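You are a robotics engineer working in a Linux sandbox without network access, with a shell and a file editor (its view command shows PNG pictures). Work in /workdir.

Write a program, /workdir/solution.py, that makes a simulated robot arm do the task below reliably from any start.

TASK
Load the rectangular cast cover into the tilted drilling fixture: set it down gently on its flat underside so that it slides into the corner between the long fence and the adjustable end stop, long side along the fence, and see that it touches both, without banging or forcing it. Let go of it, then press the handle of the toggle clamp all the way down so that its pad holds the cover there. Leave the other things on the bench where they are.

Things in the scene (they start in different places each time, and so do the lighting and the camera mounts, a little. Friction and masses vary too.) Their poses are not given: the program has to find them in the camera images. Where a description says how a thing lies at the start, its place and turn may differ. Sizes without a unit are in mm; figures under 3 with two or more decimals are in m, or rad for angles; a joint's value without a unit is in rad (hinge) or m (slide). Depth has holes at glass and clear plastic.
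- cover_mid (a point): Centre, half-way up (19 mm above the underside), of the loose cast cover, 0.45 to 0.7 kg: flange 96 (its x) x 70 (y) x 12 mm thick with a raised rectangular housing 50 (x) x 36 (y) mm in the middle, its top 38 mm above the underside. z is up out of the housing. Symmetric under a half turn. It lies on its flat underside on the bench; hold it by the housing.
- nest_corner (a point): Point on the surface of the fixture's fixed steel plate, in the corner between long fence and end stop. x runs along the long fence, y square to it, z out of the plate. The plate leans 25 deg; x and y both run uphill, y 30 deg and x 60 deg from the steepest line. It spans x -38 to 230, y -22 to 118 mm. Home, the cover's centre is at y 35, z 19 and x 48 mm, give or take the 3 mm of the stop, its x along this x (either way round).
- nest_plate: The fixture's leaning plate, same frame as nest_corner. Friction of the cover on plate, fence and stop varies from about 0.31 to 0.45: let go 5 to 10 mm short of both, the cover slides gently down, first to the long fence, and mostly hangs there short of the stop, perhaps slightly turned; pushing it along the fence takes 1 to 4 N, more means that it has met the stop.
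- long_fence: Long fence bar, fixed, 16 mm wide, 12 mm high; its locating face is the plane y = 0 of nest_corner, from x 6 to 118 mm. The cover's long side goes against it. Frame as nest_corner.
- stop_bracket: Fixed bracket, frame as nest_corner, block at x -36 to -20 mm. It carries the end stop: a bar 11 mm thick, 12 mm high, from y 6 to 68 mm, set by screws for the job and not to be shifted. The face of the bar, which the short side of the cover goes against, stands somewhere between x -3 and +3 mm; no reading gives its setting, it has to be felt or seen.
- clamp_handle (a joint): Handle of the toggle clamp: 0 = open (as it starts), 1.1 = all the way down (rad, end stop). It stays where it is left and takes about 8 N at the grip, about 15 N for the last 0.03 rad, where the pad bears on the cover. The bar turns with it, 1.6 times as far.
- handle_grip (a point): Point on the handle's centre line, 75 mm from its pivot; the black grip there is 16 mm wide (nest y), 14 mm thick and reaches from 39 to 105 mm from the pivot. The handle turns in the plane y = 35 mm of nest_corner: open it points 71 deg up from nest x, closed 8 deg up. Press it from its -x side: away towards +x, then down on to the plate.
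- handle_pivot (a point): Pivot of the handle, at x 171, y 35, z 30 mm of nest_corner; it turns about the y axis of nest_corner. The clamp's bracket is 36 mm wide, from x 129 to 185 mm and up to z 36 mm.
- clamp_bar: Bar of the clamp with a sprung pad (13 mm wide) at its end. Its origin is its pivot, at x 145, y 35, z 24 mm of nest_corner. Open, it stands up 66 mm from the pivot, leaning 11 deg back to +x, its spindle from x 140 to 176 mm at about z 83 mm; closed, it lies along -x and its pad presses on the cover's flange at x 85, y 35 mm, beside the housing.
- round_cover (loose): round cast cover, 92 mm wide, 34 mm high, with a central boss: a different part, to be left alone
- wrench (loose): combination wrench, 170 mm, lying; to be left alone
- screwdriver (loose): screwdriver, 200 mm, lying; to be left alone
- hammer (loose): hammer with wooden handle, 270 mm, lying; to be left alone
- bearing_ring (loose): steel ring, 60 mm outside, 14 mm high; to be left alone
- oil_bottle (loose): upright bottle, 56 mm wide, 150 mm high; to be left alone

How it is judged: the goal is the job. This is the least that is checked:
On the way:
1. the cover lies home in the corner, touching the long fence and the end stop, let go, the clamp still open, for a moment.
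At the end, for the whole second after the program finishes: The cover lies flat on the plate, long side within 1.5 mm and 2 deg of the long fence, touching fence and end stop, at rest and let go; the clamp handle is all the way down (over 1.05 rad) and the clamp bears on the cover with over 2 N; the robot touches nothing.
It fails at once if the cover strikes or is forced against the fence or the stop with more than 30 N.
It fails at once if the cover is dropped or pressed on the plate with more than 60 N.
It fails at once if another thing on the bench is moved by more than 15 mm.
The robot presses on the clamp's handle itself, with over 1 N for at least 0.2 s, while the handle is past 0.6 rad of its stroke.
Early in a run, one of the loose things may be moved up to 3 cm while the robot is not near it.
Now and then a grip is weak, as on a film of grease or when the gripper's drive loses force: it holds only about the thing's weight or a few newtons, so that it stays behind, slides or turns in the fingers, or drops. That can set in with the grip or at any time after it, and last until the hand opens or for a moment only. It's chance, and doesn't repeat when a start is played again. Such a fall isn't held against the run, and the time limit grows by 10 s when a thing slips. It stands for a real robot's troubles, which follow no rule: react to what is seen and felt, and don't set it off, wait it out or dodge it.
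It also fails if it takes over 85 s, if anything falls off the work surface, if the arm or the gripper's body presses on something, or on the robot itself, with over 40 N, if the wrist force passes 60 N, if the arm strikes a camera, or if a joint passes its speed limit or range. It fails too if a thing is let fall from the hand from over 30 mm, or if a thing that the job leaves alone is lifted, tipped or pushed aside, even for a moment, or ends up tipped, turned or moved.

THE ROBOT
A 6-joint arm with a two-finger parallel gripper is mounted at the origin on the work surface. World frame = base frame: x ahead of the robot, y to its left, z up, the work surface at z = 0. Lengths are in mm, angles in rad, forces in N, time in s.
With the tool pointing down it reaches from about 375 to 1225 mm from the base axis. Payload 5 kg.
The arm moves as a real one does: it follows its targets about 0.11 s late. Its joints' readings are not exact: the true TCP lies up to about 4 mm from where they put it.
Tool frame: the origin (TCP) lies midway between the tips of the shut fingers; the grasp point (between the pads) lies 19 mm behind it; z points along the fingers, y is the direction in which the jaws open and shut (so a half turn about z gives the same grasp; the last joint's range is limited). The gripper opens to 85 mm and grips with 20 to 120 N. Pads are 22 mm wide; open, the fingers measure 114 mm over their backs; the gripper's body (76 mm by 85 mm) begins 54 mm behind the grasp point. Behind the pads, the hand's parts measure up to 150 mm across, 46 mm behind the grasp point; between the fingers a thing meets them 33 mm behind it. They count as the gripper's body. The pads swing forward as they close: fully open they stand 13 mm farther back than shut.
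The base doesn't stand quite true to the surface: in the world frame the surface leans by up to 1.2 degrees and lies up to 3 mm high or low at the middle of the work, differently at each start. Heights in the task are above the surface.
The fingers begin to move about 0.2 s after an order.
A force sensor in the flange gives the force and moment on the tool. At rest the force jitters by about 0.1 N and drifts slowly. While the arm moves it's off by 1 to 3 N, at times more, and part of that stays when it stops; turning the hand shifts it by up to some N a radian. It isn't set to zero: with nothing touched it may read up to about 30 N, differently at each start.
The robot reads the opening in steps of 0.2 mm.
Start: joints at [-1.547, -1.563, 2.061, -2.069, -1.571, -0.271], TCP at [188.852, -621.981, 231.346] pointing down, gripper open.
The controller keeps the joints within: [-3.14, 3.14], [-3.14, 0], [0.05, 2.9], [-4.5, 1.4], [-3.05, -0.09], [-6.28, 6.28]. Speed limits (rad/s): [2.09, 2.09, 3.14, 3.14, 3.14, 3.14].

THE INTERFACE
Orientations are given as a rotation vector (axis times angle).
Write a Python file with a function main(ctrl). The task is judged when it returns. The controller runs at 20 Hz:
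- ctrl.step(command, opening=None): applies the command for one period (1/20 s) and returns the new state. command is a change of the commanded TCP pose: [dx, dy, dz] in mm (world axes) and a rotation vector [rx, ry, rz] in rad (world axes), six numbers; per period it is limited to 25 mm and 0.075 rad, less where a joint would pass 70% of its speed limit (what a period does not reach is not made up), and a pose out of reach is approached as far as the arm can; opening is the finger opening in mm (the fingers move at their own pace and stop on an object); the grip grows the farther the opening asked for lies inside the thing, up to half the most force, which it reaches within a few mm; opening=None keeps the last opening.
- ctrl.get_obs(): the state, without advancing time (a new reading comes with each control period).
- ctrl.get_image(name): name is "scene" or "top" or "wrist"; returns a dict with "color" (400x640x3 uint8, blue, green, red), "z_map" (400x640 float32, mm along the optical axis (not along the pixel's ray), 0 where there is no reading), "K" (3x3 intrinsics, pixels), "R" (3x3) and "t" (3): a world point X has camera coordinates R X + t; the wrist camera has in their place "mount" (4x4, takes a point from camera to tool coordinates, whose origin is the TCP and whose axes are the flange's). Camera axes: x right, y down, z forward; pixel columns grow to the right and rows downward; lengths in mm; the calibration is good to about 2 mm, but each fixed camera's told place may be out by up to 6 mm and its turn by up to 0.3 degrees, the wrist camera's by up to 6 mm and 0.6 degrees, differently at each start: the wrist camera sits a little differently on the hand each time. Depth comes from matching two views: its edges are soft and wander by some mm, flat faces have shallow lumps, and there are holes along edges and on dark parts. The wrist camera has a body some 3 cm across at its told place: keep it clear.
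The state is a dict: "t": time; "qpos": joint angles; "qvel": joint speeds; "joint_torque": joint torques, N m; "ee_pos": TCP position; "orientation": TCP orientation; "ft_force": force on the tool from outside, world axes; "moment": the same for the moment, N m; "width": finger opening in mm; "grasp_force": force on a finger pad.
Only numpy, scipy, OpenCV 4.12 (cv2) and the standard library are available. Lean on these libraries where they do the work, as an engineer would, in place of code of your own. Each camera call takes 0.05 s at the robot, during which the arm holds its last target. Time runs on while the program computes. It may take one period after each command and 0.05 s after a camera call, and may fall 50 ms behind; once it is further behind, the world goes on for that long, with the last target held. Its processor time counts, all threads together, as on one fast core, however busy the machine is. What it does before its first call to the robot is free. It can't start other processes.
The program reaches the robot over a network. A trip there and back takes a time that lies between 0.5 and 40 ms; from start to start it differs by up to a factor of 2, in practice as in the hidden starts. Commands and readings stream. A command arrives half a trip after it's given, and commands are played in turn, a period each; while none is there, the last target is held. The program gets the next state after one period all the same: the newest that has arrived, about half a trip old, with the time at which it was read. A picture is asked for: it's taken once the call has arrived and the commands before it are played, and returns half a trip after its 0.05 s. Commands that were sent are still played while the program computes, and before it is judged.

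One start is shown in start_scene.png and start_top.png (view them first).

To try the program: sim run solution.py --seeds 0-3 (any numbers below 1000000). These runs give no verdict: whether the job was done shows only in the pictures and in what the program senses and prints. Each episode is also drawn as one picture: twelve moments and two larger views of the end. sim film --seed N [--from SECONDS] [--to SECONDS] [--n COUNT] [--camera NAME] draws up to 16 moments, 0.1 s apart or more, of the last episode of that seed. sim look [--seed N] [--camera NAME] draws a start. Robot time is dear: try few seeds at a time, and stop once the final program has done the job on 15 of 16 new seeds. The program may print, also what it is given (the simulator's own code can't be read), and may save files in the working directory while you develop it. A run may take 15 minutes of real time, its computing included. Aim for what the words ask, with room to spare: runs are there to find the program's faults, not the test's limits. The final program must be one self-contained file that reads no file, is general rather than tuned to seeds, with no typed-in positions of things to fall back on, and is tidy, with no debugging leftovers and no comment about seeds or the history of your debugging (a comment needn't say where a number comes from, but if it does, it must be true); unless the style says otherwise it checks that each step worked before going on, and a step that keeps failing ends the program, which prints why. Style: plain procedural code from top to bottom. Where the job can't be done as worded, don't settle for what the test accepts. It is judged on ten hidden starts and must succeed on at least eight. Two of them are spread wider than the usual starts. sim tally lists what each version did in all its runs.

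View /workdir/start_scene.png

View /workdir/start_top.png

```bash
cd /workdir; ls -la; sim --help; sim run --help; sim look --help; sim film --help; nproc; python3 -V
```

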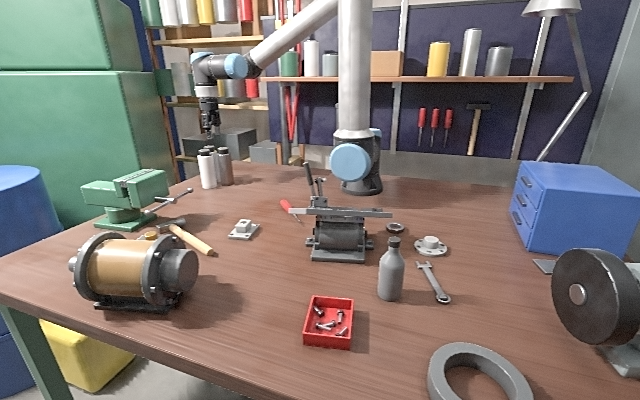

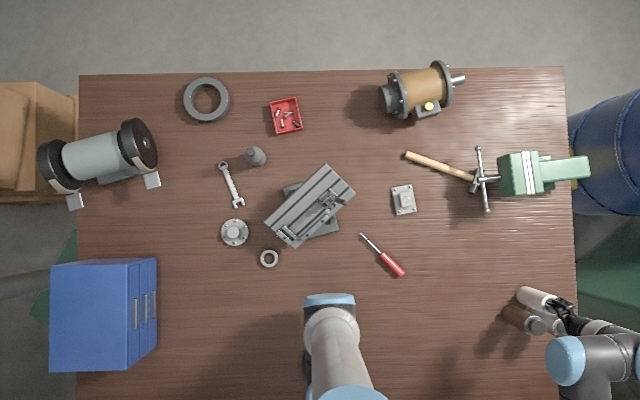

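```text
total 752
drwxr-xr-x  3 agent agent   4096 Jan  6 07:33 .
drwxr-xr-x 23 root  root    4096 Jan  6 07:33 ..
drwxr-xr-x  2 agent agent   4096 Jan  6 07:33 pics
-rw-r--r--  1 agent agent 407553 Jan  1  1970 start_scene.png
-rw-r--r--  1 agent agent 344829 Jan  1  1970 start_top.png
usage: sim [-h] {run,look,film,tally} ...

positional arguments:
  {run,look,film,tally}

options:
  -h, --help            show this help message and exit
usage: sim run [-h] [--seeds SEEDS] [--film] program

positional arguments:
  program

options:
  -h, --help     show this help message and exit
  --seeds SEEDS
  --film
usage: sim look [-h] [--seed SEED] [--camera CAMERA]

options:
  -h, --help       show this help message and exit
  --seed SEED
  --camera CAMERA
usage: sim film [-h] [--seed SEED] [--from START] [--to STOP] [--n N]
                [--camera CAMERA]

options:
  -h, --help       show this help message and exit
  --seed SEED
  --from START
  --to STOP
  --n N
  --camera CAMERA
4
Python 3.13.15
```

```bash
cd /workdir; for s in 0 1 2 3 4 5; do sim look --seed $s --camera top; done; ls pics; sim tally
```

```text
picture: /workdir/pics/look_1.png
picture: /workdir/pics/look_2.png
picture: /workdir/pics/look_3.png
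picture: /workdir/pics/look_4.png
picture: /workdir/pics/look_5.png
picture: /workdir/pics/look_6.png
look_1.png
look_2.png
look_3.png
look_4.png
look_5.png
look_6.png
no runs yet
```

```bash
cd /workdir; python3 -c "
import cv2,numpy as np
im=[cv2.imread(f'pics/look_{i}.png') for i in range(1,7)]
print(im[0].shape)
cv2.imwrite('m.png',np.vstack([np.hstack(im[0:2]),np.hstack(im[2:4]),np.hstack(im[4:6])]))
"; python3 -c "import matplotlib" ; pip list 2>/dev/null
```

View /workdir/m.png

```text
(400, 640, 3)
Traceback (most recent call last):
  File "<string>", line 1, in <module>
    import matplotlib
ModuleNotFoundError: No module named 'matplotlib'
```

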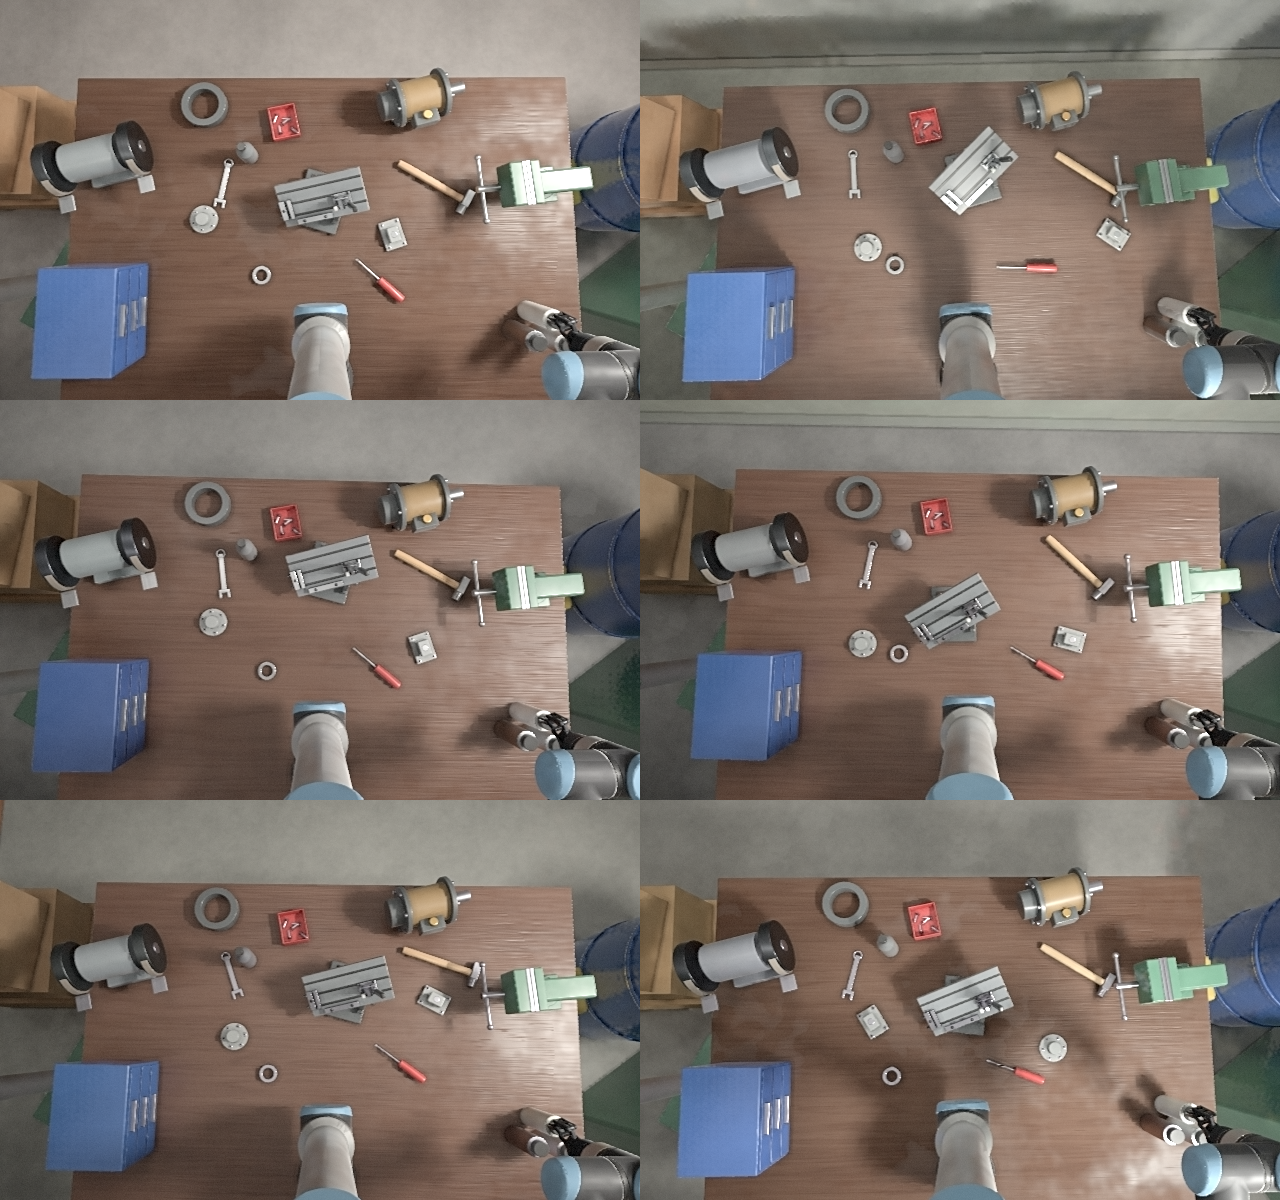

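```bash
cd /workdir; mkdir -p d; cat > probe0.py <<'E'
import numpy as np, pickle, time, os
from scipy.spatial.transform import Rotation as Rot
def main(ctrl):
    o=ctrl.get_obs(); print(o)
    D={'obs':o}
    for n in ['top','scene','wrist']:
        D[n]=ctrl.get_image(n)
        print(n,{k:v for k,v in D[n].items() if k not in('color','z_map')})
    print(Rot.from_rotvec(o['orientation']).as_matrix())
    pickle.dump(D,open('/workdir/d/p0_%d.pkl'%len(os.listdir('/workdir/d')),'wb'))
E
sim run probe0.py --seeds 0; ls d pics
```

```text
seed 0: ran (1.47 s)
  peaks (forces smoothed over 0.04 s; joint_speed as a share of its limit): {'wrist_N': 0.02, 'joint_speed': 0.0}
  printed:
    {'t': 0.0, 'qpos': array([-1.54700192, -1.56330093,  2.06120361, -2.06879922, -1.57079946,
           -0.27100531]), 'qvel': array([ 0.00210979, -0.00094976, -0.00366012, -0.00146082, -0.00287561,
           -0.00021871]), 'joint_torque': array([-3.34563695e-01, -4.12892919e+01, -4.16245839e+01, -4.15454602e+00,
            1.44060355e-03,  9.19138856e-03]), 'ee_pos': array([ 188.85077714, -621.97927633,  231.34439497]), 'orientation': array([ 2.52354349e+00, -1.87104884e+00,  9.28496395e-05]), 'ft_force': array([  6.55478923,  12.33183172, -20.63881891]), 'moment': array([ 0.41475798, -0.02323237,  0.11845033]), 'grasp_force': 0.0, 'width': 85.47}
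    top {'K': array([[381.29729626,   0.        , 323.13296026],
           [  0.        , 381.29729626, 198.61215673],
           [  0.        ,   0.        ,   1.        ]]), 'R': array([[-0.00735065, -0.99993241, -0.00900773],
           [-0.99610822,  0.00811315, -0.08776435],
           [ 0.0878315 ,  0.00832755, -0.99610054]]), 't': array([   2.82133218,  582.51941577, 1241.13560501])}
    scene {'K': array([[311.41925738,   0.        , 321.11042804],
           [  0.        , 311.41925738, 201.53487888],
           [  0.        ,   0.        ,   1.        ]]), 'R': array([[-0.34651083,  0.93785907,  0.01872449],
           [ 0.38294073,  0.15965086, -0.90987252],
           [-0.85632158, -0.30811031, -0.41446519]]), 't': array([ 179.89555987,  -84.79057566, 1399.50512171])}
    wrist {'K': array([[287.72888954,   0.        , 318.30005038],
           [  0.        , 287.72888954, 201.42893238],
           [  0.        ,   0.        ,   1.        ]]), 'mount': array([[ 3.04800853e-04, -9.64248463e-01, -2.64999638e-01,
             6.65478754e+01],
           [ 9.99998543e-01, -1.51239070e-04,  1.70050214e-03,
             1.96671156e+01],
           [-1.67978487e-03, -2.64999770e-01,  9.64247012e-01,
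            -1.43022259e+02],
           [ 0.00000000e+00,  0.00000000e+00,  0.00000000e+00,
             1.00000000e+00]])}
    [[ 2.90548204e-01 -9.56860356e-01 -7.52573816e-07]
     [-9.56860351e-01 -2.90548203e-01 -1.00263781e-04]
     [ 9.57197782e-05  2.98515696e-05 -9.99999995e-01]]
1 run
d:
p0_0.pkl

pics:
look_1.png
look_2.png
look_3.png
look_4.png
look_5.png
look_6.png
```

```bash
cd /workdir; cat > u.py <<'E'
import numpy as np, cv2, pickle
from scipy.spatial.transform import Rotation as Rot
def cloud(im,o=None):
    z=im['z_map'];K=im['K'];v,u=np.mgrid[:400,:640]
    P=np.dstack([(u-K[0,2])/K[0,0]*z,(v-K[1,2])/K[1,1]*z,z])
    if 'mount' in im:
        M=im['mount'];P=P@M[:3,:3].T+M[:3,3]
        P=P@Rot.from_rotvec(o['orientation']).as_matrix().T+o['ee_pos']
    else: P=(P-im['t'])@im['R']
    P[z<=0]=np.nan
    return P
def cm(a,lo,hi):
    c=cv2.applyColorMap(np.clip(np.nan_to_num((a-lo)/(hi-lo))*255,0,255).astype(np.uint8),cv2.COLORMAP_TURBO);c[np.isnan(a)]=0;return c
E
python3 -c "
from u import *
D=pickle.load(open('d/p0_0.pkl','rb'))
P=cloud(D['top'])
a=cm(P[...,2],-10,60)[90:320,170:480];b=cm(P[...,2],0,300)[90:320,170:480];c=D['top']['color'][90:320,170:480]
S=cloud(D['scene'])
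d=cm(S[...,2],0,300)[130:360,170:480]
cv2.imwrite('m.png',cv2.resize(np.vstack([np.hstack([a,b]),np.hstack([c,d])]),None,fx=2.3,fy=2.3,interpolation=cv2.INTER_NEAREST))
print(P[200,320],P[235,392],P[185,320],P[220,285],P[175,355]); print(-D['top']['R'].T@D['top']['t'],-D['scene']['R'].T@D['scene']['t'])
"
```

View /workdir/m.png

```text
[570.60503854   7.29772758 112.83905771] [ 460.67203409 -224.50458021   42.18967404] [614.17709142   6.57581749 138.02326435] [511.07355305 120.23090362  69.55275711] [639.75252022 -97.94933217 165.60522031]
[ 471.2623155   -12.24054106 1287.44569548] [1293.2319578   276.02216222  499.52908741]
```

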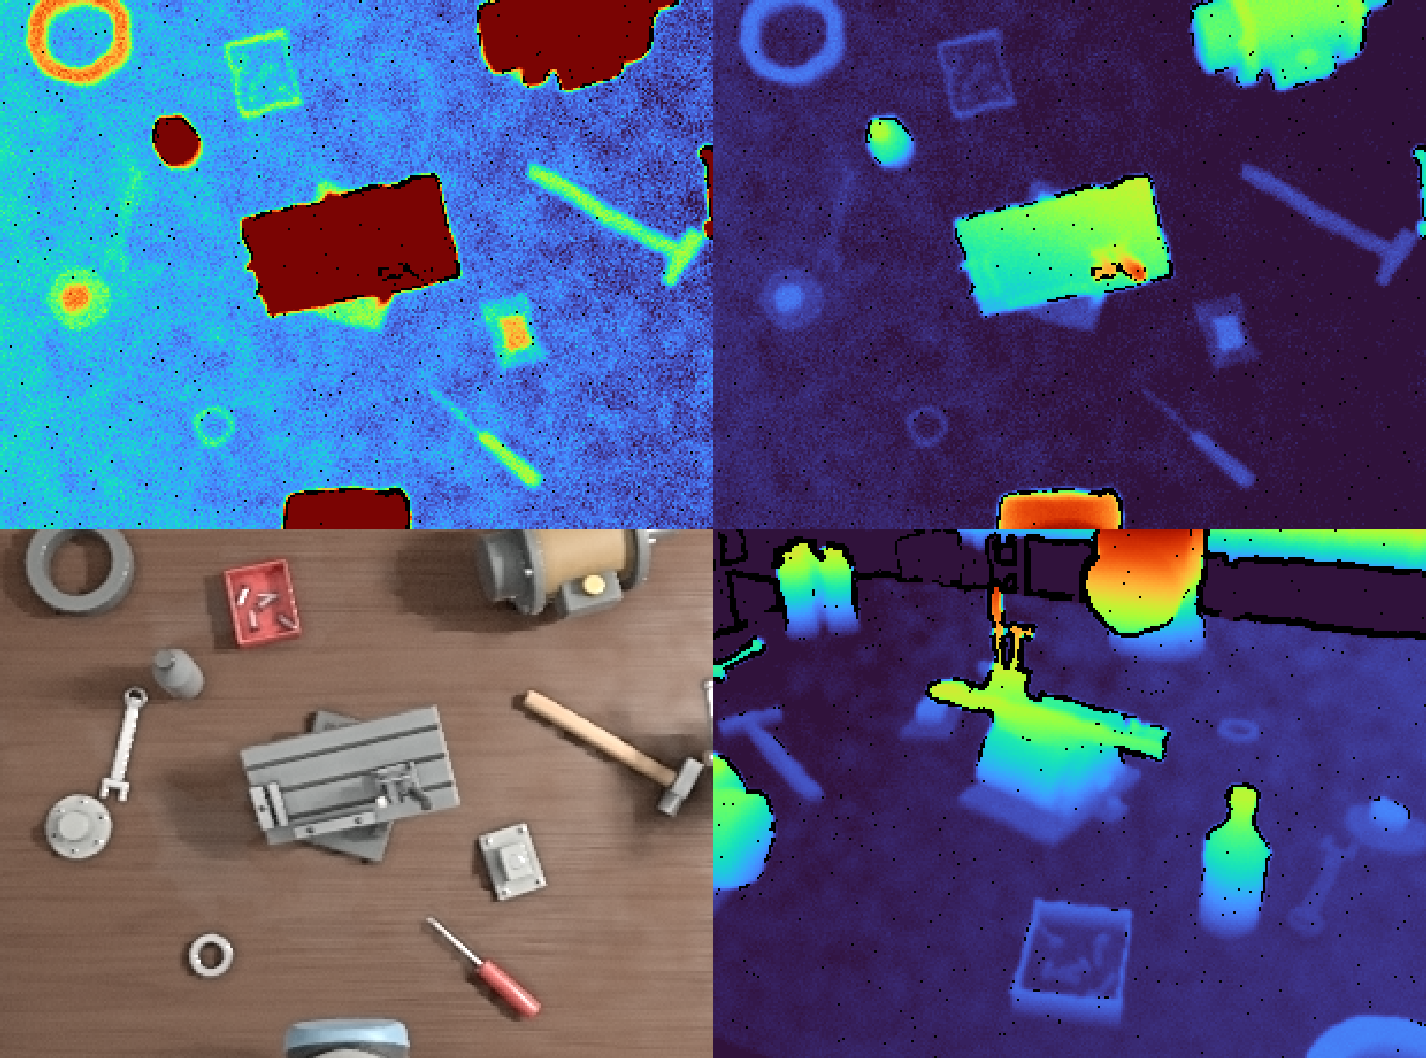

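```bash
cd /workdir; cat > probe1.py <<'E'
import numpy as np, pickle, time, os, cv2
from scipy.spatial.transform import Rotation as Rot
def cloud(im):
    z=im['z_map'];K=im['K'];v,u=np.mgrid[:400,:640]
    P=np.dstack([(u-K[0,2])/K[0,0]*z,(v-K[1,2])/K[1,1]*z,z])
    return ((P-im['t'])@im['R'])[z>0]
def main(ctrl):
    o=ctrl.get_obs(); S={'p':o['ee_pos'].copy(),'R':Rot.from_rotvec(o['orientation'])}
    D={'top':ctrl.get_image('top'),'views':[],'log':[]}
    def move(p,R,op=None):
        p0,R0=S['p'].copy(),S['R']; rv=(R*R0.inv()).as_rotvec()
        n=int(max(np.linalg.norm(p-p0)/350,np.linalg.norm(rv)/1.2,.3)*1.57*20)+1
        s=(1-np.cos(np.linspace(0,np.pi,n+1)))/2
        for d in np.diff(s): D['log'].append(ctrl.step(np.r_[(p-p0)*d,rv*d],op))
        for i in range(8): o=ctrl.step(np.zeros(6)); D['log'].append(o)
        S['p'],S['R']=p,R
        print(round(o['t'],2),(o['ee_pos']-p).round(2),o['qpos'].round(2),o['ft_force'].round(1))
    def snap(): D['views'].append((ctrl.get_image('wrist'),ctrl.get_obs()))
    P=cloud(D['top']); P=P[(P[:,0]>400)&(P[:,0]<750)&(abs(P[:,1])<140)&(P[:,2]>55)]
    Q=P
    for th in (30,15,10,7,7):
        c=Q.mean(0); n=np.linalg.svd(Q-c,full_matrices=False)[2][2]; n*=np.sign(n[2]); Q=P[abs((P-c)@n)<th]
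    up=np.array([0,0,1.])-n*n[2]; up/=np.linalg.norm(up)
    x=Rot.from_rotvec(-n*np.pi/3).apply(up); y=np.cross(n,x); N=np.c_[x,y,n]
    org=c-N@[96,48,0]; print(org,N,np.degrees(np.arccos(n[2])))
    D['nest']=(org,N)
    T=Rot.from_matrix(np.c_[-x,y,-n])
    def down(a): return Rot.from_euler('z',a)*Rot.from_euler('x',np.pi)
    move(S['p']+[0,0,100],S['R'])
    move(np.array([460,-225,330.]),down(0))
    move(np.array([420,-225,130.]),down(0)); snap()
    move(np.array([460,-225,90.]),down(0)); snap()
    move(np.array([460,-225,330.]),down(1.))
    move(org+N@[110,35,200],T); snap()
    move(org+N@[90,35,130],T); snap()
    move(org+N@[48,35,80],T); snap()
    move(org+N@[48,35,80],T,0); move(org+N@[48,35,80],T,0); snap()
    pickle.dump(D,open('/workdir/d/p1.pkl','wb'))
E
sim run probe1.py --seeds 0
python3 -c "
from u import *
D=pickle.load(open('d/p1.pkl','rb'));org,N=D['nest']
rows=[]
for i,(im,o) in enumerate(D['views']):
    P=cloud(im,o)
    h=P[...,2] if i<2 else ((P-org)@N)[...,2]
    rows.append(np.hstack([im['color'],cm(h,-10,50)]))
cv2.imwrite('m.png',np.vstack(rows[:3]));cv2.imwrite('m2.png',np.vstack(rows[3:]))
"
```

View /workdir/m.png

View /workdir/m2.png

```text
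seed 0: ran (14.42 s)
  peaks (forces smoothed over 0.04 s; joint_speed as a share of its limit): {'wrist_N': 2.23, 'joint_speed': 0.36}
  printed:
    [521.69634922  85.22957896  88.70321113] [[ 0.19677924  0.90212148 -0.38399838]
     [-0.95982424  0.25715898  0.11227952]
     [ 0.2000384   0.34647667  0.91648162]] 23.582979764272032
    0.96 [ 0.   -0.01  0.01] [-1.55 -1.63  1.94 -1.88 -1.57 -0.27] [  6.4  12.7 -21. ]
    3.56 [0. 0. 0.] [-0.8  -1.89  2.14 -1.82 -1.57 -0.8 ] [ -0.3   9.3 -20.6]
    4.91 [-0.    0.   -0.01] [-0.87 -1.76  2.45 -2.26 -1.57 -0.87] [  0.3   9.6 -20.7]
    5.87 [-0.    0.01 -0.01] [-0.8  -1.62  2.43 -2.38 -1.57 -0.8 ] [  0.1   9.5 -20.6]
    7.68 [ 0. -0.  0.] [-0.8  -1.89  2.14 -1.82 -1.57 -1.8 ] [  0.9   4.1 -21.4]
    9.28 [-0.    0.01 -0.  ] [-0.35 -2.08  2.42 -2.32 -1.54 -2.16] [  3.7   0.8 -20.6]
    10.24 [-0.    0.   -0.01] [-0.3  -1.94  2.49 -2.53 -1.56 -2.11] [  3.9   1.4 -20.2]
    11.21 [-0.01  0.01 -0.02] [-0.21 -1.81  2.53 -2.7  -1.6  -2.02] [  4.1   1.2 -21.1]
    12.17 [ 0. -0. -0.] [-0.21 -1.81  2.53 -2.7  -1.6  -2.02] [  4.    1.2 -21. ]
    13.07 [ 0. -0. -0.] [-0.21 -1.81  2.53 -2.7  -1.6  -2.02] [  4.2   1.3 -21. ]
seed 0 drawn, picture: /workdir/pics/film_2_0.png
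1 run
```

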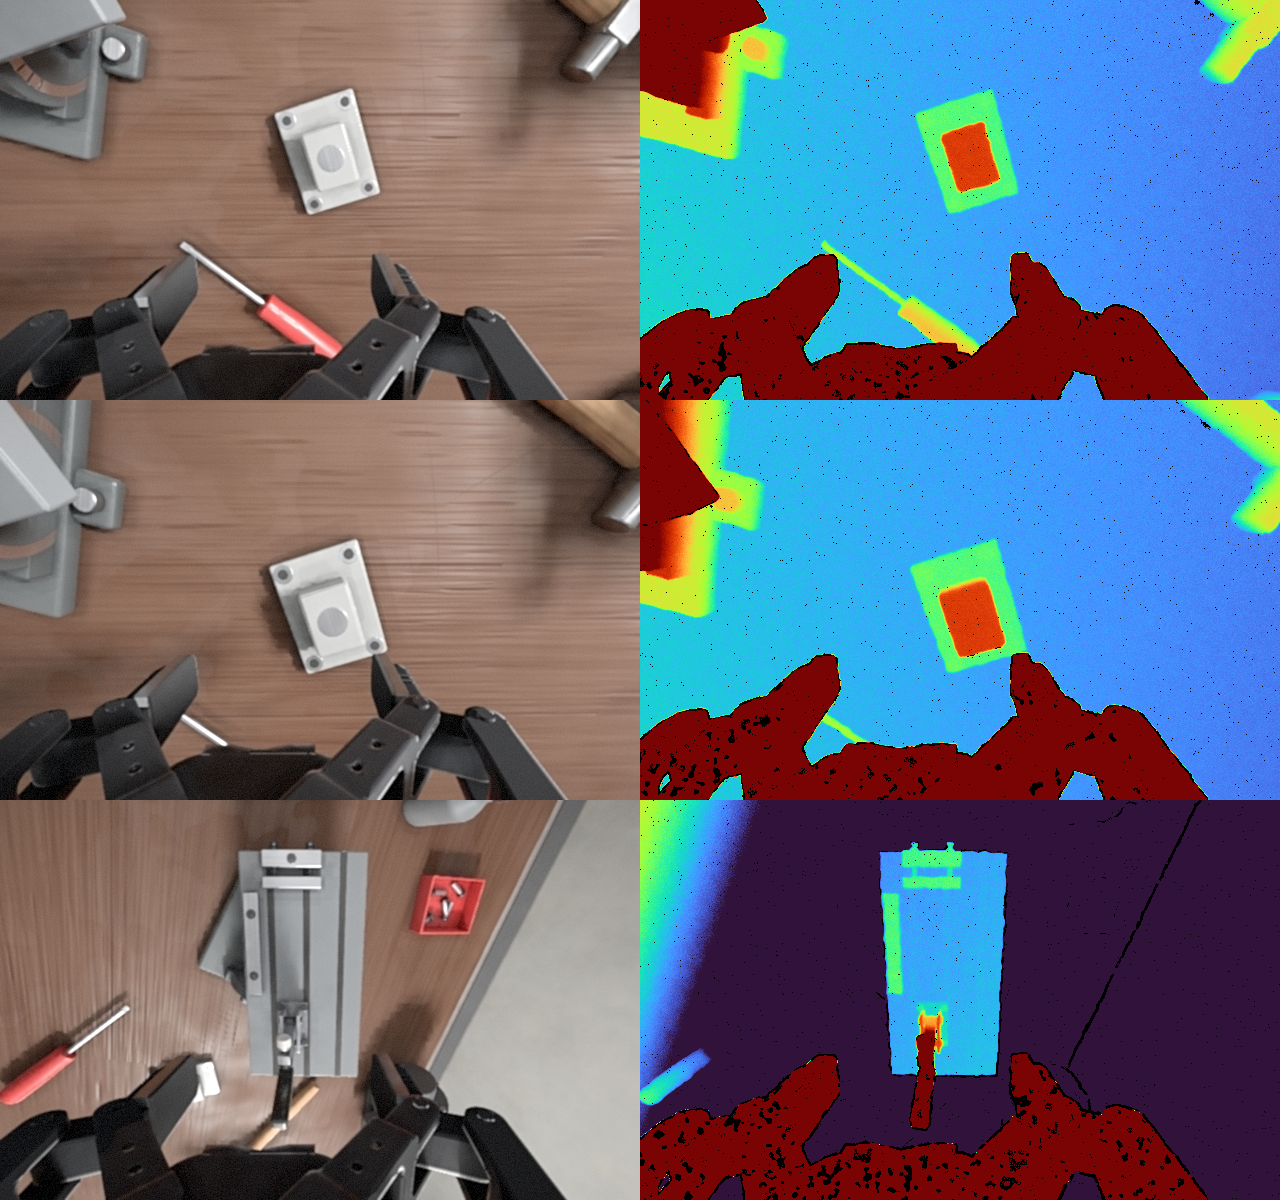

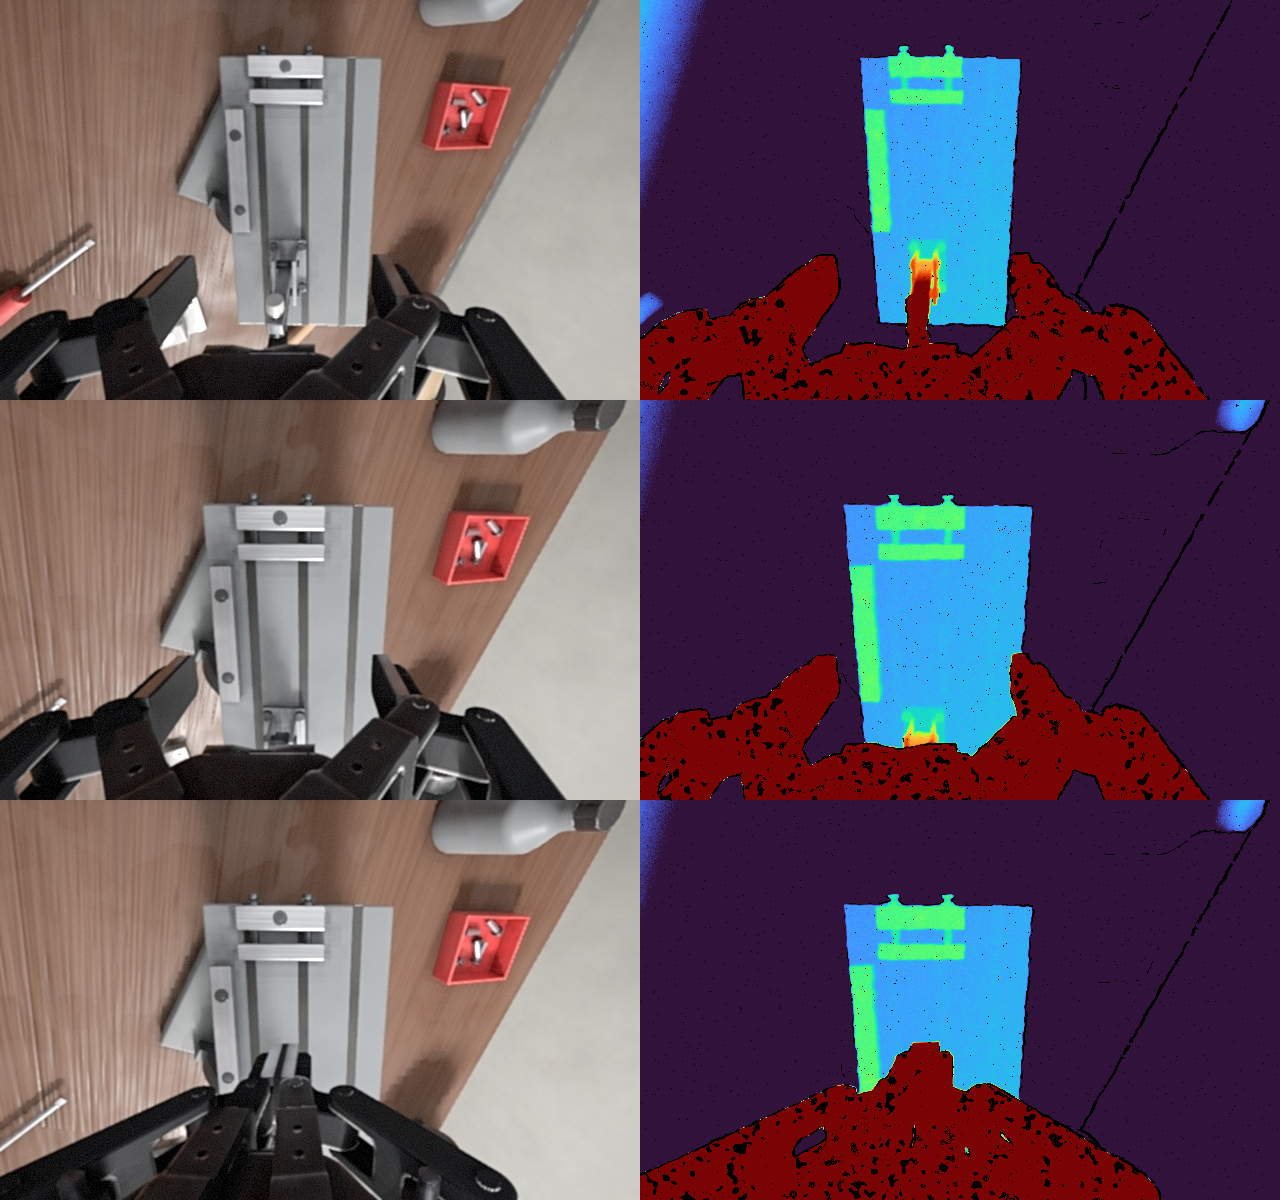

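```bash
cd /workdir; python3 -c "
from u import *
D=pickle.load(open('d/p1.pkl','rb'));org,N=D['nest']
def sc(P,a,b,c,xr,yr,cr,s=5):
    img=np.full((int((yr[1]-yr[0])*s),int((xr[1]-xr[0])*s),3),30,np.uint8)
    for g in range(-200,300,10):
        col=(120,120,120) if g==0 else (60,60,60)
        cv2.line(img,(int((g-xr[0])*s),0),(int((g-xr[0])*s),2000),col);cv2.line(img,(0,int((g-yr[0])*s)),(2000,int((g-yr[0])*s)),col)
    C=cm(P[:,c][None],*cr)[0]
    for p,k in zip(P,C): cv2.circle(img,(int((p[a]-xr[0])*s),int((p[b]-yr[0])*s)),1,k.tolist(),-1)
    return img
rows=[]
for i in (4,5):
    im,o=D['views'][i]
    P=cloud(im,dict(orientation=np.zeros(3),ee_pos=np.zeros(3))).reshape(-1,3);P=P[np.isfinite(P[:,0])];P=P[P[:,2]<25]
    print(o['width'])
    rows.append(np.hstack([sc(P,1,2,0,(-80,80),(-100,20),(0,40)),sc(P[P[:,2]>-70],0,2,1,(-30,60),(-100,20),(-60,60))]))
cv2.imwrite('m.png',np.vstack(rows))
im,o=D['views'][3];P=((cloud(im,o)-org)@N).reshape(-1,3);P=P[np.isfinite(P[:,0])];P=P[P[:,2]>-10]
im,o=D['views'][2];Q=((cloud(im,o)-org)@N).reshape(-1,3);Q=Q[np.isfinite(Q[:,0])];Q=Q[(Q[:,2]>-10)&(Q[:,1]>0)&(Q[:,1]<70)]
cv2.imwrite('m2.png',np.vstack([sc(P[P[:,2]<40],0,1,2,(-50,240),(-30,130),(-5,20),4),sc(Q,0,2,1,(-50,240),(-10,150),(15,55),4)]))
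"
```

View /workdir/m.png

View /workdir/m2.png

```text
85.47
0.0
```

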